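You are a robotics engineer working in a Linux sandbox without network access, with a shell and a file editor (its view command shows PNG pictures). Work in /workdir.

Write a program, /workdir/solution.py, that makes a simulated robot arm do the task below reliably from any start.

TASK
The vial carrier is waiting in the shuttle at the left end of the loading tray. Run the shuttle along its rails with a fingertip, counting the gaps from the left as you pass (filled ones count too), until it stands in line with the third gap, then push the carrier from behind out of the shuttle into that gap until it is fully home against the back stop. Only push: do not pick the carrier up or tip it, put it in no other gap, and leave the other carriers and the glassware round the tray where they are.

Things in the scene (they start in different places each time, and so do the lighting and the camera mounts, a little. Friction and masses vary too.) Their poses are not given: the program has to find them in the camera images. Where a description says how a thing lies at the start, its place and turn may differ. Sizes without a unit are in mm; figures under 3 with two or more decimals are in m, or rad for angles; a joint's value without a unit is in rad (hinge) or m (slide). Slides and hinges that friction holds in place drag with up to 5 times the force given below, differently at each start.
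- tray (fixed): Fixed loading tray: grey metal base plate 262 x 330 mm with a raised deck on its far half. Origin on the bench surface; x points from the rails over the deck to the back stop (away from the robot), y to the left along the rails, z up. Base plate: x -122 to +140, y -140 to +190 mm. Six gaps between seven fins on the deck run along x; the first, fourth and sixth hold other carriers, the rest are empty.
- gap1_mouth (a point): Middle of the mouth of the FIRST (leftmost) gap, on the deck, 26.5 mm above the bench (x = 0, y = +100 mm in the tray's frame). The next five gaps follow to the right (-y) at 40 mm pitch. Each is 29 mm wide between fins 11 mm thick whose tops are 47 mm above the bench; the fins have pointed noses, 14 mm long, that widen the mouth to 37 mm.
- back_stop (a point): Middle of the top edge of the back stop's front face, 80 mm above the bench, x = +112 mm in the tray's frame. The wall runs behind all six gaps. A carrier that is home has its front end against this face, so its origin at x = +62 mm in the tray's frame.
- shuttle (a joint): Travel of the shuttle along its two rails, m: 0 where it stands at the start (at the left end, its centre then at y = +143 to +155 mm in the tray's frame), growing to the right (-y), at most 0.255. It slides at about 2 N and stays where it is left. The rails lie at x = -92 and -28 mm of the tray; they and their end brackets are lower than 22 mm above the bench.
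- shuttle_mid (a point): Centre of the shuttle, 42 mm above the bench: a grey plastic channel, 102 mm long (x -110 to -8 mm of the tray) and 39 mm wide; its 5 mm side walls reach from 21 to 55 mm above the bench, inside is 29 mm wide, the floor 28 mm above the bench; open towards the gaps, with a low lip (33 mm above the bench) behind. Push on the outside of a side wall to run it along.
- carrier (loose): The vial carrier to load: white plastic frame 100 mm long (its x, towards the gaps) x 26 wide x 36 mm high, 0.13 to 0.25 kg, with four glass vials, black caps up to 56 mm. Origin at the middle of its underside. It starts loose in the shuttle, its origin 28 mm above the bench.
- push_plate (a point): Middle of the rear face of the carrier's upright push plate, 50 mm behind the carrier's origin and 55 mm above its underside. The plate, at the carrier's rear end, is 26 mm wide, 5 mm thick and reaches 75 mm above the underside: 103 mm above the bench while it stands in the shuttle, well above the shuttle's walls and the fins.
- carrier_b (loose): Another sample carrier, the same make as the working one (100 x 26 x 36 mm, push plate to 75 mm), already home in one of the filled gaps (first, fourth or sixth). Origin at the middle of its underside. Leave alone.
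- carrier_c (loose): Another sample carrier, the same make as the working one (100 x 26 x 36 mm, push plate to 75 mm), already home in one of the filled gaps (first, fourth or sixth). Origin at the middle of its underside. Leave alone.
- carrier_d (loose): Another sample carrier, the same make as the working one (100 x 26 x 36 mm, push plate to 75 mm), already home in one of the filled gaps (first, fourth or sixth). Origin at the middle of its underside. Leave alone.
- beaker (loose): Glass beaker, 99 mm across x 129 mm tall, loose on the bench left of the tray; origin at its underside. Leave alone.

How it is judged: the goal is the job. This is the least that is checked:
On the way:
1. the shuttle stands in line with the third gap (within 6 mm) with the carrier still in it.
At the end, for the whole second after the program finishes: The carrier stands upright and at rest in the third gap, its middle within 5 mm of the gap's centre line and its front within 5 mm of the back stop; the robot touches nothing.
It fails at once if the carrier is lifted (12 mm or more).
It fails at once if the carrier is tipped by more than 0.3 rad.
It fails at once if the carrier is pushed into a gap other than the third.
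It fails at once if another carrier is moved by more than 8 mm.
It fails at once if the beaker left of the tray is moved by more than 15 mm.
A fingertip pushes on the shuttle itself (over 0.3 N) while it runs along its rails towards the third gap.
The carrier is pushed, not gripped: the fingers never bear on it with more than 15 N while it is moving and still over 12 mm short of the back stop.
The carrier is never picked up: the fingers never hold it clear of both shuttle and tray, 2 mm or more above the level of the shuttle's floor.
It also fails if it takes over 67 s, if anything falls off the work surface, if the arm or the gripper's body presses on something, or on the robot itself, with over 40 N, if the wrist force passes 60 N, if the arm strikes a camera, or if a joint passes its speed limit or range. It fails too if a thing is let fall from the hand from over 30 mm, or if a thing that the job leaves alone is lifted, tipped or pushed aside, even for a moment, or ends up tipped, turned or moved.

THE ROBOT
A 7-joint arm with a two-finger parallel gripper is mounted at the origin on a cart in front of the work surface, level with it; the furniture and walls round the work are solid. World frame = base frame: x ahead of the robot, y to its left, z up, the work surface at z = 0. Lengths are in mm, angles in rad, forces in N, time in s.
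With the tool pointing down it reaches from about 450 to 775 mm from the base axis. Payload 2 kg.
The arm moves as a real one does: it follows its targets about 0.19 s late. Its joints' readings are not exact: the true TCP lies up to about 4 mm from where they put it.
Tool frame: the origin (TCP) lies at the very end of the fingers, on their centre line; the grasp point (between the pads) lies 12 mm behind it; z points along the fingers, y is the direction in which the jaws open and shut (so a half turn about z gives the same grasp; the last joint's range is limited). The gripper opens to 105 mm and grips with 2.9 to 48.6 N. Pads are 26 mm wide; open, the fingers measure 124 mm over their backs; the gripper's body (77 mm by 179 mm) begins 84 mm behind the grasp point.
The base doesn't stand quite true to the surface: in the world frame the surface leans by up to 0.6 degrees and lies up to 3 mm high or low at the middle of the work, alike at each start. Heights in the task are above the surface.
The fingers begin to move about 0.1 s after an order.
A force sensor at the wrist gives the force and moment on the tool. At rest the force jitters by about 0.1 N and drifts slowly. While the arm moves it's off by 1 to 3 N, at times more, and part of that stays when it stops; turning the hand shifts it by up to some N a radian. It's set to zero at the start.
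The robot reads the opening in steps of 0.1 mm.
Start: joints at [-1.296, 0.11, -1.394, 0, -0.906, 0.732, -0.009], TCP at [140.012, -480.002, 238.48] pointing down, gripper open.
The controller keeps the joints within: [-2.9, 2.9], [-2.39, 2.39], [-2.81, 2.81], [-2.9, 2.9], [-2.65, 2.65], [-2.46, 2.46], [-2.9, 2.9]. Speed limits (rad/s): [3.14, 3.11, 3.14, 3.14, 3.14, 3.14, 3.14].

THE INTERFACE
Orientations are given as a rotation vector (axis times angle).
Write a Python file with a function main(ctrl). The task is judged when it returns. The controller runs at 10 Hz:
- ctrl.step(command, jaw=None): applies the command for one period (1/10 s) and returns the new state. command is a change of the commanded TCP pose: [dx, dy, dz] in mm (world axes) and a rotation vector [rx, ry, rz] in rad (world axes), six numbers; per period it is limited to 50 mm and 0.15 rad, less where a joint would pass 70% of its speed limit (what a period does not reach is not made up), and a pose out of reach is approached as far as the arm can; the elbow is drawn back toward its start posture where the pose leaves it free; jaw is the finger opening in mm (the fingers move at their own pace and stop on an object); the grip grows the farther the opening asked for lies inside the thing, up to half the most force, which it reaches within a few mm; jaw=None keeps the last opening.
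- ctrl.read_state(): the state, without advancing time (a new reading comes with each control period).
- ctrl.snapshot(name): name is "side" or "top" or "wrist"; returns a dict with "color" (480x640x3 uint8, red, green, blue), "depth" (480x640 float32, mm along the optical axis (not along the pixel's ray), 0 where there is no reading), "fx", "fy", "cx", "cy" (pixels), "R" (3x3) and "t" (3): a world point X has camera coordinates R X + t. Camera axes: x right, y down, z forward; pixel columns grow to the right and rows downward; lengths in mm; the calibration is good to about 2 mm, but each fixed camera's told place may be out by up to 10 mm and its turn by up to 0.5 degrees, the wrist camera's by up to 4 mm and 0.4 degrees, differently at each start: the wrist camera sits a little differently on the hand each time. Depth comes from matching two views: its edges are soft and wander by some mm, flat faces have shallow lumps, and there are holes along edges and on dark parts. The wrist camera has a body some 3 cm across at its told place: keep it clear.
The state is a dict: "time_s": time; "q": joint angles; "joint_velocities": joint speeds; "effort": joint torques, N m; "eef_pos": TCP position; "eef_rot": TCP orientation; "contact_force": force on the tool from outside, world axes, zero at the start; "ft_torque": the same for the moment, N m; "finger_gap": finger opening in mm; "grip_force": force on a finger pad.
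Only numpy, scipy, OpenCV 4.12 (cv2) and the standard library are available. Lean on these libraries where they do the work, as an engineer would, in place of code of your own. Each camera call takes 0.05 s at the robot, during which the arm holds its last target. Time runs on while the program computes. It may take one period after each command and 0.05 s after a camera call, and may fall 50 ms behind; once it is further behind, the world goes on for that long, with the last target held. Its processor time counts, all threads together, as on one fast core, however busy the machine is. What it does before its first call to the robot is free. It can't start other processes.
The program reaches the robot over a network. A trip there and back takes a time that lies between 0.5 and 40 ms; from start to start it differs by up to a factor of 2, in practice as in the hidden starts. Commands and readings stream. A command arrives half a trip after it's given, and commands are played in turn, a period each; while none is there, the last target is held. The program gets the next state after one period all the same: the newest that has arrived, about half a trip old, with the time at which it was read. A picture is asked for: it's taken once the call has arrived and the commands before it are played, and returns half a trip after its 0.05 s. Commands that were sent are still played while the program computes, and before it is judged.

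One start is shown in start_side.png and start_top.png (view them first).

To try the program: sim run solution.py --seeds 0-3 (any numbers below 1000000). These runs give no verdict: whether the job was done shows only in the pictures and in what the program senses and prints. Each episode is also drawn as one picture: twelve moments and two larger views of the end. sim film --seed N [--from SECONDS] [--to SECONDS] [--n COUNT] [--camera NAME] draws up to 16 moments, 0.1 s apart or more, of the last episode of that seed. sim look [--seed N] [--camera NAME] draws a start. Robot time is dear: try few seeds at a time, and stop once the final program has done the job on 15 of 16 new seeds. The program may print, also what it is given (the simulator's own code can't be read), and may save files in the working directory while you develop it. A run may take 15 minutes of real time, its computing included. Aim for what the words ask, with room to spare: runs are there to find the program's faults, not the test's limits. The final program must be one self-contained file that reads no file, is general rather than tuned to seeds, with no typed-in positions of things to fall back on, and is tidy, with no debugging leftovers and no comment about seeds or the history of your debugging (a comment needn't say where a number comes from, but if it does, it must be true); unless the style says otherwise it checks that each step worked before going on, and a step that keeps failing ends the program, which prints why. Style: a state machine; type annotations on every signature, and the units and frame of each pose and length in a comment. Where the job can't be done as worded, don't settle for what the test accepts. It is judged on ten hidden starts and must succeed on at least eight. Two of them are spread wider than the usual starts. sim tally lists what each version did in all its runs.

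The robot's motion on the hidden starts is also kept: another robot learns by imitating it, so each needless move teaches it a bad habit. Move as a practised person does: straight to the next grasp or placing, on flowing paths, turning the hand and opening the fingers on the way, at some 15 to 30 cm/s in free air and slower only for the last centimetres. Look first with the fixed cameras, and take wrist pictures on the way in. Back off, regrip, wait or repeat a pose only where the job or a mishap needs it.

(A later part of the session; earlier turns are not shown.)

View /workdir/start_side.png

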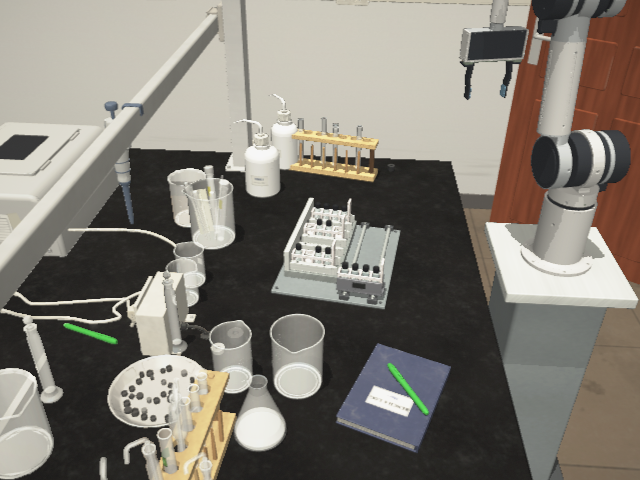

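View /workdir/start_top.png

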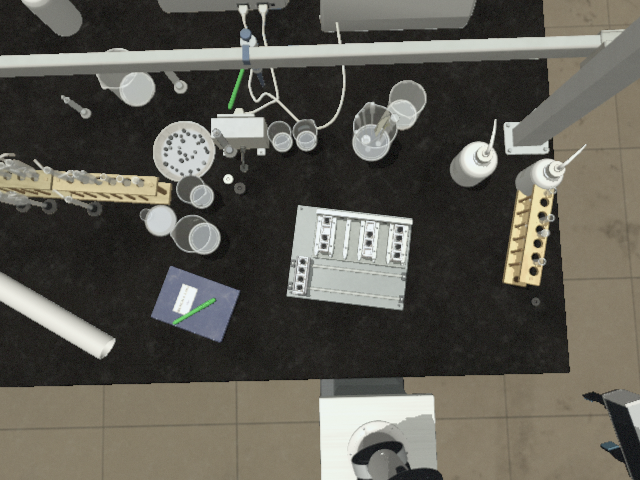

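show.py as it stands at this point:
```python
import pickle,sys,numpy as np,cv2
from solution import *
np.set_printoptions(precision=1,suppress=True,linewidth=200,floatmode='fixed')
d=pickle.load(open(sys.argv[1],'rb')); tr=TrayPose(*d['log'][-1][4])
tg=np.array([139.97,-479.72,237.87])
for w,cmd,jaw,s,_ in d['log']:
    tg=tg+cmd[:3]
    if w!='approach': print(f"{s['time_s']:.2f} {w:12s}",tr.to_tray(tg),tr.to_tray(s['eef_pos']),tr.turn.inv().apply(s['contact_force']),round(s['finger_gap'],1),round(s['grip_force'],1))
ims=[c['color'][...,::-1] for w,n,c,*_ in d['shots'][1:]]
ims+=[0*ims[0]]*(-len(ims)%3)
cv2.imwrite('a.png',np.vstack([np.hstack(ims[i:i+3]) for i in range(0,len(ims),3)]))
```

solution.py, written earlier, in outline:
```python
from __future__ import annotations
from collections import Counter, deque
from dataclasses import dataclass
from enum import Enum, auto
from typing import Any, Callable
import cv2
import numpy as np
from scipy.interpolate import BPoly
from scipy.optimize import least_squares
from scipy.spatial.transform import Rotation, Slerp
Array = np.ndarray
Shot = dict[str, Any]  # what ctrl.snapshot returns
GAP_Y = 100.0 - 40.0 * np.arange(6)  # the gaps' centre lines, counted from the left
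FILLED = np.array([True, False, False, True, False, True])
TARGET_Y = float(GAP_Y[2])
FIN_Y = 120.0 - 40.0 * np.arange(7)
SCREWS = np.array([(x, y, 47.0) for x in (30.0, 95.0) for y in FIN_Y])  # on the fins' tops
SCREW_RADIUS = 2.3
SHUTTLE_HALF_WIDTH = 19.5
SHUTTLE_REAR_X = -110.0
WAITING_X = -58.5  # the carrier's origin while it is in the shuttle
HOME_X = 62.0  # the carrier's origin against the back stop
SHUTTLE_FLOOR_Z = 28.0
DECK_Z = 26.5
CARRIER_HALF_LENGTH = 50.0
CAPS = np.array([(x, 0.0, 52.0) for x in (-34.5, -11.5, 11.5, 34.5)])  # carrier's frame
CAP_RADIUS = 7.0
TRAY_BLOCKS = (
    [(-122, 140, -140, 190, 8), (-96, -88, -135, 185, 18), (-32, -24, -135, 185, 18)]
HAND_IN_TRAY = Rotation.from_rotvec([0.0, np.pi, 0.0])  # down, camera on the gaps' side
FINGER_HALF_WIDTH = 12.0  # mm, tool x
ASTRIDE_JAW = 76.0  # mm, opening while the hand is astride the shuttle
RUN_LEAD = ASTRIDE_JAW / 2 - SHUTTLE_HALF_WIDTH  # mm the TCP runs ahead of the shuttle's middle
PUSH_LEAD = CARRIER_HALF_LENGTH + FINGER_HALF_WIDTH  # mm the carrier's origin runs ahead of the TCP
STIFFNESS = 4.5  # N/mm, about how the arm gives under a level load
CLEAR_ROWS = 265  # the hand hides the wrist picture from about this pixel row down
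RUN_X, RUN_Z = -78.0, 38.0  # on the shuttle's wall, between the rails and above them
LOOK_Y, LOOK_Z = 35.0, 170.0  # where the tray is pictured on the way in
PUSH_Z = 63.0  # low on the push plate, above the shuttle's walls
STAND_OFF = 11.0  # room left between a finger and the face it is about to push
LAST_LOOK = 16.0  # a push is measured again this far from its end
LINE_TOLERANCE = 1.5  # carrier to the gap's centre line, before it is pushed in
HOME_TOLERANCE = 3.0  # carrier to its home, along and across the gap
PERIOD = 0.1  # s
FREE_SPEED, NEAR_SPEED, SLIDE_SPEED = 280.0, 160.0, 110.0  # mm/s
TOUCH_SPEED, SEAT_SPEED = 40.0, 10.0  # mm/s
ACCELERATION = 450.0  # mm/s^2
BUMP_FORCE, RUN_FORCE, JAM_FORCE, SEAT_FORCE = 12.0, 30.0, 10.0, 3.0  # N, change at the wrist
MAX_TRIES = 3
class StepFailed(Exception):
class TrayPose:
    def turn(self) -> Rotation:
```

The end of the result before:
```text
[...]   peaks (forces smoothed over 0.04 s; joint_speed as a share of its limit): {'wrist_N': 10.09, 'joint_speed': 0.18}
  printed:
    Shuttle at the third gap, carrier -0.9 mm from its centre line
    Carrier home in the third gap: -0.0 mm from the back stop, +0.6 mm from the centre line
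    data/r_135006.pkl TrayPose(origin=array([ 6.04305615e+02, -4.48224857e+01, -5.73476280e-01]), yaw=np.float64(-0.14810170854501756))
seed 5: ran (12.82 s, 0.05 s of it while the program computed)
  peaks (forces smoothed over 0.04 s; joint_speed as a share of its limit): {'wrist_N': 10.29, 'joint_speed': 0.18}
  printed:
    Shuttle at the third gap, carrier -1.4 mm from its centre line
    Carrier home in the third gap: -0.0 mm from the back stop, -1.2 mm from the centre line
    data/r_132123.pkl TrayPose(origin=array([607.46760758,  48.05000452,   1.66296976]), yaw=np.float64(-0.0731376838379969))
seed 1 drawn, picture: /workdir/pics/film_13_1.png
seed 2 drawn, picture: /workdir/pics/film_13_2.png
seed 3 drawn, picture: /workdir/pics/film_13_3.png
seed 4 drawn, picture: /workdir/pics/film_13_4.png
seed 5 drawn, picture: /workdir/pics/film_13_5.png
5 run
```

```bash
cd /workdir; for f in 133084 132123 141186; do echo $f; python3 show.py data/r_$f.pkl | grep -E 'run_sh|line_up|go_beh|seat' | cut -c1-110 | awk 'NR>12 || NR<6'; done; cat > sc.py <<'E'
import pickle,glob,sys
import solution as S
from solution import *
np.set_printoptions(precision=2,suppress=True,linewidth=200)
orig=cv2.minMaxLoc; sc=[]
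def mm(a): r=orig(a); sc.append(r[1]); return r
ims=[]
for f in sorted(glob.glob('data/r_*')):
    d=pickle.load(open(f,'rb')); print(f); row=[]
    for w,n,c,k,tr in d['shots'][2:]:
        tr=TrayPose(*tr)
        if w=='survey':
            P,_=cloud(c,CLEAR_ROWS,2);P=P[abs(P[:,2])<115]; m=match_heights(P,tr); t2=fit_screws(c,m,3.5,4); T=t2.to_tray(P); x,y,z=T.T
            print('  survey top err',t2.to_tray(tr.origin),round(np.degrees(tr.yaw-t2.yaw),1),'match err',t2.to_tray(m.origin),round(np.degrees(m.yaw-t2.yaw),1),len(find_dark_discs(c,m,SCREWS,2.3,8.75)[0]),np.array([np.percentile(z[(x>20)&(x<100)&(abs(y-g)<9)],75) for g in GAP_Y]).round(),round(find_waiting_carrier(T),1),((x > -95) & (x < -15) & (y > -140) & (y < 190) & (z > 58) & (z < 90)).sum())
            continue
        t2=fit_screws(c,tr,2.5,2); ns=len(find_dark_discs(c,tr,SCREWS,2.3,6.25)[0]); e=t2.to_tray(camera_place(c))
        g={'line_up':[WAITING_X,e[1]+RUN_LEAD,28],'seat':[e[0]-77.5+62,20,26.5],'check_home':[62,20,26.5]}[w]
        sc.clear(); cv2.minMaxLoc=mm; fo,px=find_dark_discs(c,t2,g+CAPS,7,10); cv2.minMaxLoc=orig
        s=t2.turn.inv().apply(rays(c,px)); seen=e+s*((g[2]+52-e[2])/s[:,2])[:,None]-CAPS[fo]
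        print('  ',w,ns,t2.to_tray(tr.origin),np.array(sc),fo,seen[:,0],seen[:,1])
        if w!='line_up' or len(row)==0: row.append(c['color'][:290,:,::-1])
    ims.append(np.hstack(row[:3]))
cv2.imwrite('a.png',np.vstack(ims[:7]))
E
python3 sc.py
```

View /workdir/a.png

```text
133084
4.58 run_shuttle  [-78.7 136.7  38.4] [-79.2 138.8  42.8] [3.1 5.7 0.3] 76.0 0.0
4.67 run_shuttle  [-78.7 132.5  38.4] [-78.9 138.8  40.3] [ 2.3  5.4 -0.2] 76.0 0.0
4.78 run_shuttle  [-78.7 128.3  38.4] [-78.6 138.4  39.7] [2.4 6.3 0.4] 76.0 0.0
4.88 run_shuttle  [-78.7 124.1  38.4] [-78.4 134.9  39.5] [2.8 6.1 0.4] 76.0 0.0
4.97 run_shuttle  [-78.8 118.2  38.4] [-78.5 129.9  39.4] [2.1 5.7 0.4] 76.0 0.0
5.78 run_shuttle  [-78.8  33.8  38.4] [-80.5  55.0  37.5] [ 2.7 10.5 -4.0] 76.0 2.0
5.88 run_shuttle  [-78.8  24.0  38.4] [-80.6  44.4  37.9] [ 1.4  9.9 -3.6] 76.0 2.0
5.97 run_shuttle  [-78.8  18.0  38.4] [-80.5  34.1  38.2] [-0.6  9.7 -3.3] 76.0 1.9
6.14 line_up      [-78.8  13.9  38.4] [-80.1  21.1  38.6] [-0.1  9.5 -1.5] 76.0 1.7
6.24 line_up      [-78.8   9.8  38.4] [-79.7  17.4  38.8] [-0.4 10.0 -1.4] 76.0 1.8
6.34 line_up      [-78.8   5.7  38.4] [-79.5  13.8  38.9] [-1.2  9.9 -1.9] 76.0 1.8
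6.44 line_up      [-78.8   1.6  38.4] [-79.4   9.8  38.9] [-0.4  9.9 -1.1] 76.0 1.8
6.54 line_up      [-78.8  -0.7  38.4] [-79.2   5.6  39.0] [-0.9 10.0 -0.8] 76.0 1.8
6.64 line_up      [-78.8  -0.7  38.4] [-79.0   1.9  39.0] [-1.0  9.2 -0.4] 76.0 1.7
6.74 line_up      [-78.8  -0.7  38.4] [-78.8  -0.2  39.1] [-0.9  8.9 -0.1] 76.0 1.6
6.84 line_up      [-78.8  -0.7  38.4] [-78.8  -0.8  39.1] [-0.8  9.4 -0.6] 76.0 1.6
6.94 line_up      [-78.8  -0.7  38.4] [-78.8  -0.9  39.1] [-0.5  9.6 -0.4] 76.0 1.6
7.11 go_behind    [-78.9   1.2  39.4] [-78.7  -0.9  39.1] [-0.5  9.6 -0.1] 76.0 1.6
7.21 go_behind    [-81.1   6.1  42.5] [-78.8  -0.9  39.1] [-0.4  9.2 -0.4] 76.0 1.6
7.31 go_behind    [-88.5  11.6  47.3] [-78.5  -0.9  39.4] [ 1.0  6.9 -1.7] 76.0 0.6
7.41 go_behind    [-101.3   15.3   52.7] [-77.7   1.4  44.4] [3.0 4.8 0.3] 76.0 0.0
7.51 go_behind    [-114.9   17.0   57.4] [-87.5   7.6  49.4] [2.0 5.1 0.6] 76.0 0.0
7.61 go_behind    [-124.9   17.5   60.4] [-99.5  11.9  54.5] [ 2.1  5.9 -0.7] 76.0 0.0
7.71 go_behind    [-131.0   17.6   62.1] [-110.7   14.9   59.2] [2.5 5.7 0.3] 76.0 0.0
7.81 go_behind    [-133.0   17.6   62.7] [-120.0   17.4   62.2] [1.9 6.4 1.0] 76.0 0.0
7.91 go_behind    [-133.0   17.6   62.7] [-126.9   18.5   63.4] [2.0 5.8 0.4] 76.0 0.0
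8.01 go_behind    [-133.0   17.6   62.7] [-130.4   18.2   63.5] [2.2 6.1 0.4] 76.0 0.0
8.11 go_behind    [-133.0   17.6   62.7] [-131.8   17.8   63.3] [2.5 5.9 0.1] 67.8 0.0
8.21 go_behind    [-133.0   17.6   62.7] [-132.4   17.5   63.1] [ 2.5  6.2 -0.2] 51.5 0.0
10.18 seat         [-11.4  17.7  62.7] [-19.3  17.3  62.9] [2.4 5.7 0.4] 0.4 0.3
10.28 seat         [-6.8 17.7 62.7] [-15.8  17.5  63.0] [ 1.7  5.2 -0.4] 0.4 0.2
10.38 seat         [-3.2 17.7 62.7] [-11.5  17.4  63.4] [ 2.1  5.7 -0.3] 0.4 0.2
10.47 seat         [-2.2 17.7 62.7] [-7.0 17.3 63.5] [ 2.3  5.7 -0.1] 0.4 0.3
10.57 seat         [-1.2 17.7 62.7] [-3.9 17.3 63.5] [1.7 6.0 0.4] 0.4 0.4
10.68 seat         [-0.2 17.7 62.7] [-2.4 17.3 63.4] [1.3 5.7 0.7] 0.4 0.4
10.78 seat         [ 0.8 17.7 62.7] [-1.3 17.3 63.4] [1.4 6.0 0.5] 0.4 0.4
10.88 seat         [ 1.8 17.7 62.7] [-0.3 17.3 63.4] [1.6 6.0 0.9] 0.4 0.4
10.97 seat         [ 2.8 17.7 62.7] [ 0.5 17.3 63.4] [-0.2  5.5  2.9] 0.4 1.3
11.07 seat         [ 3.8 17.7 62.7] [ 0.4 17.4 63.4] [-4.6  5.7  6.0] 0.4 3.5
132123
4.74 run_shuttle  [-78.3 135.0  37.9] [-78.7 137.0  42.7] [-1.3 -1.8  0.3] 76.0 0.0
4.84 run_shuttle  [-78.3 130.8  37.9] [-78.7 137.0  39.9] [-1.9 -2.3 -0.1] 76.0 0.0
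4.94 run_shuttle  [-78.3 126.6  37.9] [-79.5 136.6  38.4] [-2.1 -1.7  0.1] 76.0 0.0
5.04 run_shuttle  [-78.4 122.4  37.9] [-80.2 133.5  36.4] [-1.0 -1.3 -0.5] 76.0 0.0
5.14 run_shuttle  [-78.4 116.5  37.9] [-80.1 128.5  35.8] [-3.4  1.0 -1.5] 76.0 1.5
5.94 run_shuttle  [-78.5  33.2  37.9] [-77.9  53.8  38.6] [-2.4  1.0 -3.8] 76.0 1.6
6.04 run_shuttle  [-78.6  23.5  37.9] [-78.0  43.3  38.6] [-0.3  0.0 -3.5] 76.0 1.6
6.14 run_shuttle  [-78.6  17.6  37.9] [-78.1  33.0  38.6] [-1.3  1.0 -3.5] 76.0 1.6
6.31 line_up      [-78.6  13.7  37.9] [-78.3  20.4  38.6] [-1.8  0.0 -3.5] 76.0 1.4
6.41 line_up      [-78.6   9.8  37.9] [-78.3  16.8  38.6] [-1.1  0.2 -2.6] 76.0 1.4
6.51 line_up      [-78.6   5.8  37.9] [-78.3  13.4  38.6] [-0.4  0.1 -2.8] 76.0 1.4
6.61 line_up      [-78.6   3.7  37.9] [-78.3   9.6  38.6] [-1.1  0.4 -3.0] 76.0 1.4
6.71 line_up      [-78.6   3.7  37.9] [-78.4   6.2  38.6] [-1.1 -0.0 -1.9] 76.0 1.4
6.81 line_up      [-78.6   3.7  37.9] [-78.4   4.2  38.6] [-1.2 -0.0 -1.9] 76.0 1.3
6.91 line_up      [-78.6   3.7  37.9] [-78.4   3.6  38.6] [-1.0 -0.0 -2.2] 76.0 1.3
7.08 go_behind    [-78.7   5.5  38.9] [-78.4   3.5  38.6] [-1.1  0.2 -2.2] 76.0 1.3
7.17 go_behind    [-80.9  10.5  42.2] [-78.4   3.5  38.7] [-1.3  0.0 -2.7] 76.0 1.3
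7.28 go_behind    [-88.3  15.9  47.1] [-78.8   3.6  39.9] [-1.4 -4.0  0.2] 76.0 0.0
7.38 go_behind    [-101.1   19.8   52.7] [-80.9   7.3  43.6] [-0.2 -3.1 -0.2] 76.0 0.0
7.47 go_behind    [-114.7   21.5   57.4] [-89.3  13.0  48.4] [-0.1 -2.8 -0.2] 76.0 0.0
7.58 go_behind    [-124.8   22.0   60.4] [-102.6   17.3   53.6] [-2.0 -2.9 -0.5] 76.0 0.0
7.67 go_behind    [-130.9   22.1   62.2] [-114.5   19.7   58.3] [-2.0 -2.5 -0.3] 76.0 0.0
7.78 go_behind    [-132.9   22.1   62.7] [-123.5   20.8   61.5] [-1.5 -2.3  0.4] 76.0 0.0
7.88 go_behind    [-132.9   22.1   62.7] [-129.2   21.3   63.0] [-1.5 -3.3  0.0] 76.0 0.0
7.97 go_behind    [-132.9   22.1   62.7] [-131.7   21.5   63.3] [-1.3 -2.4  0.1] 67.8 0.0
8.07 go_behind    [-132.9   22.1   62.7] [-132.5   21.5   63.2] [-1.2 -2.6  0.1] 51.5 0.0
10.04 seat         [-11.1  22.0  62.7] [-19.2  21.6  62.8] [-1.7 -2.7  0.8] 0.4 0.2
10.14 seat         [-7.2 22.0 62.7] [-15.5  21.6  63.0] [-1.6 -2.4 -0.3] 0.4 0.1
10.24 seat         [-6.2 22.0 62.7] [-11.3  21.7  63.4] [-2.0 -3.1 -0.6] 0.4 0.1
10.34 seat         [-5.2 22.0 62.7] [-8.0 21.7 63.5] [-2.0 -2.6  0.8] 0.4 0.2
10.44 seat         [-4.2 22.0 62.7] [-6.4 21.7 63.5] [-2.3 -2.2  0.4] 0.4 0.2
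10.54 seat         [-3.2 22.0 62.7] [-5.3 21.7 63.5] [-2.0 -2.4  0.3] 0.4 0.2
10.64 seat         [-2.2 22.0 62.7] [-4.3 21.7 63.5] [-2.1 -2.4  0.1] 0.4 0.2
10.74 seat         [-1.2 22.0 62.7] [-4.1 21.6 63.5] [-5.8 -2.4  3.6] 0.4 2.2
141186
4.58 run_shuttle  [-78.6 139.7  38.3] [-79.1 141.7  43.1] [-0.6  1.8 -0.1] 76.0 0.0
4.68 run_shuttle  [-78.6 135.5  38.3] [-79.1 141.8  40.3] [-0.4  1.3  0.3] 76.0 0.0
4.78 run_shuttle  [-78.6 131.3  38.3] [-79.8 141.3  38.8] [-0.2  2.2  0.1] 76.0 0.0
4.88 run_shuttle  [-78.7 127.1  38.3] [-80.6 137.9  36.8] [0.2 1.5 0.2] 76.0 0.0
4.98 run_shuttle  [-78.7 121.0  38.3] [-80.4 133.0  36.3] [-2.2  3.7 -2.7] 76.0 1.0
5.78 run_shuttle  [-78.9  34.5  38.3] [-78.2  55.7  39.0] [-0.4  4.3 -1.6] 76.0 1.2
5.88 run_shuttle  [-78.9  24.3  38.3] [-78.3  44.8  39.0] [ 0.6  3.0 -2.2] 76.0 1.2
5.98 run_shuttle  [-78.9  18.1  38.3] [-78.4  34.1  39.0] [ 0.1  4.0 -2.5] 76.0 1.2
6.15 line_up      [-78.9  14.0  38.3] [-78.6  20.9  39.0] [-0.2  3.9 -1.8] 76.0 1.0
6.25 line_up      [-78.9   9.9  38.3] [-78.6  17.2  39.0] [ 0.1  3.1 -1.3] 76.0 1.0
6.35 line_up      [-78.9   5.8  38.3] [-78.6  13.6  39.0] [-0.3  4.6 -1.1] 76.0 1.0
6.45 line_up      [-78.9   3.4  38.3] [-78.6   9.6  39.0] [ 0.2  3.7 -0.6] 76.0 1.0
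6.55 line_up      [-78.9   3.4  38.3] [-78.7   5.9  39.0] [ 0.4  3.5 -1.1] 76.0 0.9
6.65 line_up      [-78.9   3.4  38.3] [-78.7   3.8  39.0] [-0.2  3.2 -1.2] 76.0 0.9
6.75 line_up      [-78.9   3.4  38.3] [-78.7   3.2  39.0] [ 0.3  3.6 -0.7] 76.0 0.9
6.85 line_up      [-78.9   3.4  38.3] [-78.7   3.1  39.0] [ 0.5  3.4 -0.6] 76.0 0.9
7.02 line_up      [-78.9   5.5  38.3] [-78.7   3.1  39.0] [ 0.9  3.5 -0.6] 76.0 0.9
7.12 line_up      [-78.9   9.4  38.3] [-78.7   3.1  39.0] [ 0.8  3.5 -0.8] 76.0 0.9
7.22 line_up      [-78.9  13.2  38.3] [-78.8   3.2  39.0] [-0.1  1.5 -0.0] 76.0 0.0
7.32 line_up      [-78.9  17.1  38.3] [-79.3   5.9  39.0] [-1.3  1.0 -0.2] 76.0 0.0
7.42 line_up      [-78.9  20.9  38.3] [-80.1  10.4  39.0] [-0.1  1.1 -0.1] 76.0 0.0
7.52 line_up      [-78.9  24.8  38.3] [-80.6  15.1  38.9] [-0.1  1.7 -0.3] 76.0 0.0
7.62 line_up      [-78.9  28.6  38.3] [-80.5  19.6  39.0] [-0.1  1.0  0.5] 76.0 0.0
7.72 line_up      [-78.9  32.5  38.3] [-79.9  23.8  38.8] [-0.3  1.4 -0.6] 76.0 0.0
7.82 line_up      [-78.9  36.3  38.3] [-79.4  27.9  38.8] [-0.8  1.4  0.3] 76.0 0.0
7.92 line_up      [-78.9  40.2  38.3] [-79.2  31.9  38.8] [-0.6  1.1  0.1] 76.0 0.0
8.02 line_up      [-78.9  42.2  38.3] [-79.0  35.8  38.8] [-0.4  1.4  0.4] 76.0 0.0
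8.12 line_up      [-78.9  42.2  38.3] [-78.9  39.1  38.8] [-0.2  1.8  0.6] 76.0 0.0
8.22 line_up      [-78.9  42.2  38.3] [-78.9  40.8  38.8] [-0.2 -0.6  0.1] 76.0 0.9
8.32 line_up      [-78.9  42.2  38.3] [-78.8  41.3  38.8] [-0.2 -0.2 -0.0] 76.0 0.9
8.48 go_behind    [-79.0  40.4  39.3] [-78.8  41.4  38.8] [-0.1 -0.3 -0.5] 76.0 0.9
8.58 go_behind    [-81.1  35.3  42.4] [-78.8  41.4  38.9] [ 0.2 -0.1 -0.8] 76.0 0.8
8.68 go_behind    [-88.3  29.5  47.3] [-78.9  41.3  39.2] [-0.4  2.0 -0.7] 76.0 0.0
8.78 go_behind    [-101.2   25.5   52.9] [-79.2  38.2  43.8] [ 0.5  1.6 -0.2] 76.0 0.0
8.88 go_behind    [-114.8   23.6   57.6] [-88.7  31.8  48.8] [-0.4  1.3 -0.3] 76.0 0.0
8.98 go_behind    [-125.0   23.1   60.7] [-101.4   27.2   54.2] [-0.8  1.0  0.3] 76.0 0.0
9.08 go_behind    [-131.1   23.0   62.5] [-112.7   24.6   59.0] [-0.2  1.2 -0.3] 76.0 0.0
9.18 go_behind    [-133.1   23.0   63.0] [-121.8   22.6   62.2] [ 0.1  1.8 -0.7] 76.0 0.0
9.28 go_behind    [-133.1   23.0   63.0] [-127.9   21.2   63.5] [-0.3  1.2 -0.1] 76.0 0.0
9.38 go_behind    [-133.1   23.0   63.0] [-130.9   21.0   63.8] [-0.7  1.5  0.4] 76.0 0.0
9.48 go_behind    [-133.1   23.0   63.0] [-132.0   21.5   63.6] [-0.6  1.7 -0.0] 67.8 0.0
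9.58 go_behind    [-133.1   23.0   63.0] [-132.6   21.9   63.4] [-0.2  1.4 -0.1] 51.5 0.0
11.56 seat         [-12.2  22.9  63.0] [-19.1  22.8  63.2] [-0.2  1.6  0.1] 0.4 0.1
11.66 seat         [-8.3 22.9 63.0] [-16.0  22.7  63.4] [-0.9  1.8 -0.1] 0.4 0.1
11.76 seat         [-4.3 22.9 63.0] [-12.2  22.8  63.8] [-0.4  2.3  0.2] 0.4 0.1
11.86 seat         [-1.4 22.9 63.0] [-8.2 22.9 63.9] [-0.6  1.4  0.1] 0.4 0.1
11.96 seat         [-0.4 22.9 63.0] [-4.5 22.9 63.8] [-0.7  1.8  0.9] 0.4 0.2
12.06 seat         [ 0.6 22.9 63.0] [-2.0 22.8 63.7] [-0.7  1.6  0.0] 0.4 0.2
12.16 seat         [ 1.6 22.9 63.0] [-0.6 22.8 63.6] [-0.8  1.9 -0.0] 0.4 0.2
12.26 seat         [ 2.6 22.9 63.0] [ 0.5 22.8 63.6] [-0.5  1.4 -0.1] 0.4 0.1
12.36 seat         [ 3.6 22.9 63.0] [ 1.3 22.8 63.7] [-2.5  1.9  1.3] 0.4 1.1
12.46 seat         [ 4.6 22.9 63.0] [ 1.2 22.7 63.7] [-6.2  1.5  4.6] 0.4 3.1
data/r_125849.pkl
  survey top err [ -0.12 -12.08  -4.32] 0.2 match err [-4.84  0.53 -4.32] -1.3 6 [82. 28. 28. 83. 28. 80.] 145.1 1177
   line_up 4 [-1.45 -0.1   0.34] [0.52 0.53 0.64 0.79] [3] [-56.75] [49.37]
   line_up 5 [ 0.38 -0.01 -0.14] [0.49 0.5  0.64 0.78] [3] [-56.75] [19.47]
   seat 10 [-0.05  0.55 -0.16] [0.76 0.93 0.88 0.85] [0 1 2 3] [34.13 32.97 34.13 33.55] [20.58 20.58 20.58 20.58]
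   check_home 10 [ 0.36  0.08 -0.1 ] [0.93 0.82 0.89 0.82] [0 1 2 3] [62.   62.   62.58 62.  ] [20.58 21.17 21.17 21.17]
data/r_132123.pkl
  survey top err [-7.12  1.3  -1.24] -1.8 match err [-2.12  1.28 -1.24] -0.3 6 [77. 28. 27. 82. 28. 82.] 144.8 1109
   line_up 4 [-0.91 -0.56  0.2 ] [0.08 0.08 0.42 0.88] [3] [-58.5] [46.46]
   line_up 5 [ 0.23  0.01 -0.  ] [0.34 0.34 0.45 0.87] [3] [-58.5] [18.68]
   seat 10 [ 0.08  0.48 -0.28] [0.88 0.92 0.9  0.84] [0 1 2 3] [36.89 35.14 36.31 35.14] [18.83 18.25 18.83 18.83]
   check_home 12 [ 0.14  0.16 -0.35] [0.91 0.93 0.89 0.82] [0 1 2 3] [62.   62.   62.58 61.42] [18.83 18.83 18.83 18.83]
data/r_133084.pkl
  survey top err [-3.5  13.44 -3.25] -2.3 match err [-3.67  0.94 -3.25] -0.8 6 [80. 25. 25. 80. 25. 74.] 146.1 1000
   line_up 4 [-1.26 -0.02  0.79] [0.47 0.5  0.67 0.86] [3] [-57.92] [52.17]
   line_up 5 [ 0.47 -0.12 -0.06] [0.46 0.48 0.67 0.87] [3] [-57.92] [18.95]
   seat 10 [-0.01  0.59 -0.33] [0.68 0.87 0.9  0.84] [1 2 3] [30.35 31.52 31.52] [20.   20.58 20.58]
   check_home 10 [ 0.27  0.16 -0.14] [0.85 0.91 0.88 0.81] [0 1 2 3] [62.   62.   63.17 62.  ] [20.58 20.58 20.58 20.58]
data/r_135006.pkl
  survey top err [-9.19  2.66  0.43] -0.5 match err [-1.71  0.1   0.43] -0.5 6 [81. 26. 26. 81. 26. 76.] 145.1 1112
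   line_up 4 [-1.38 -0.26  0.22] [0.02 0.02 0.76 0.86] [3] [-56.75] [49.07]
   line_up 5 [0.5  0.01 0.02] [0.   0.   0.73 0.86] [3] [-56.75] [19.25]
   seat 10 [-0.19  0.73  0.02] [0.89 0.88 0.93 0.86] [0 1 2 3] [34.27 32.52 33.69 33.1 ] [20.   20.   20.   20.58]
   check_home 10 [ 0.35  0.24 -0.1 ] [0.84 0.96 0.9  0.84] [0 1 2 3] [62.   62.   63.17 62.  ] [20.58 20.58 20.58 20.58]
data/r_135426.pkl
  survey top err [ 2.05  5.43 -4.36] -1.9 match err [-2.97  2.97 -4.36] -0.4 7 [81. 28. 28. 82. 27. 80.] 150.1 879
Traceback (most recent call last):
  File "/workdir/sc.py", line 17, in <module>
    g={'line_up':[WAITING_X,e[1]+RUN_LEAD,28],'seat':[e[0]-77.5+62,20,26.5],'check_home':[62,20,26.5]}[w]
      ~~~~~~~~~~~~~~~~~~~~~~~~~~~~~~~~~~~~~~~~~~~~~~~~~~~~~~~~~~~~~~~~~~~~~~~~~~~~~~~~~~~~~~~~~~~~~~~~^^^
KeyError: 'run_shuttle'
```

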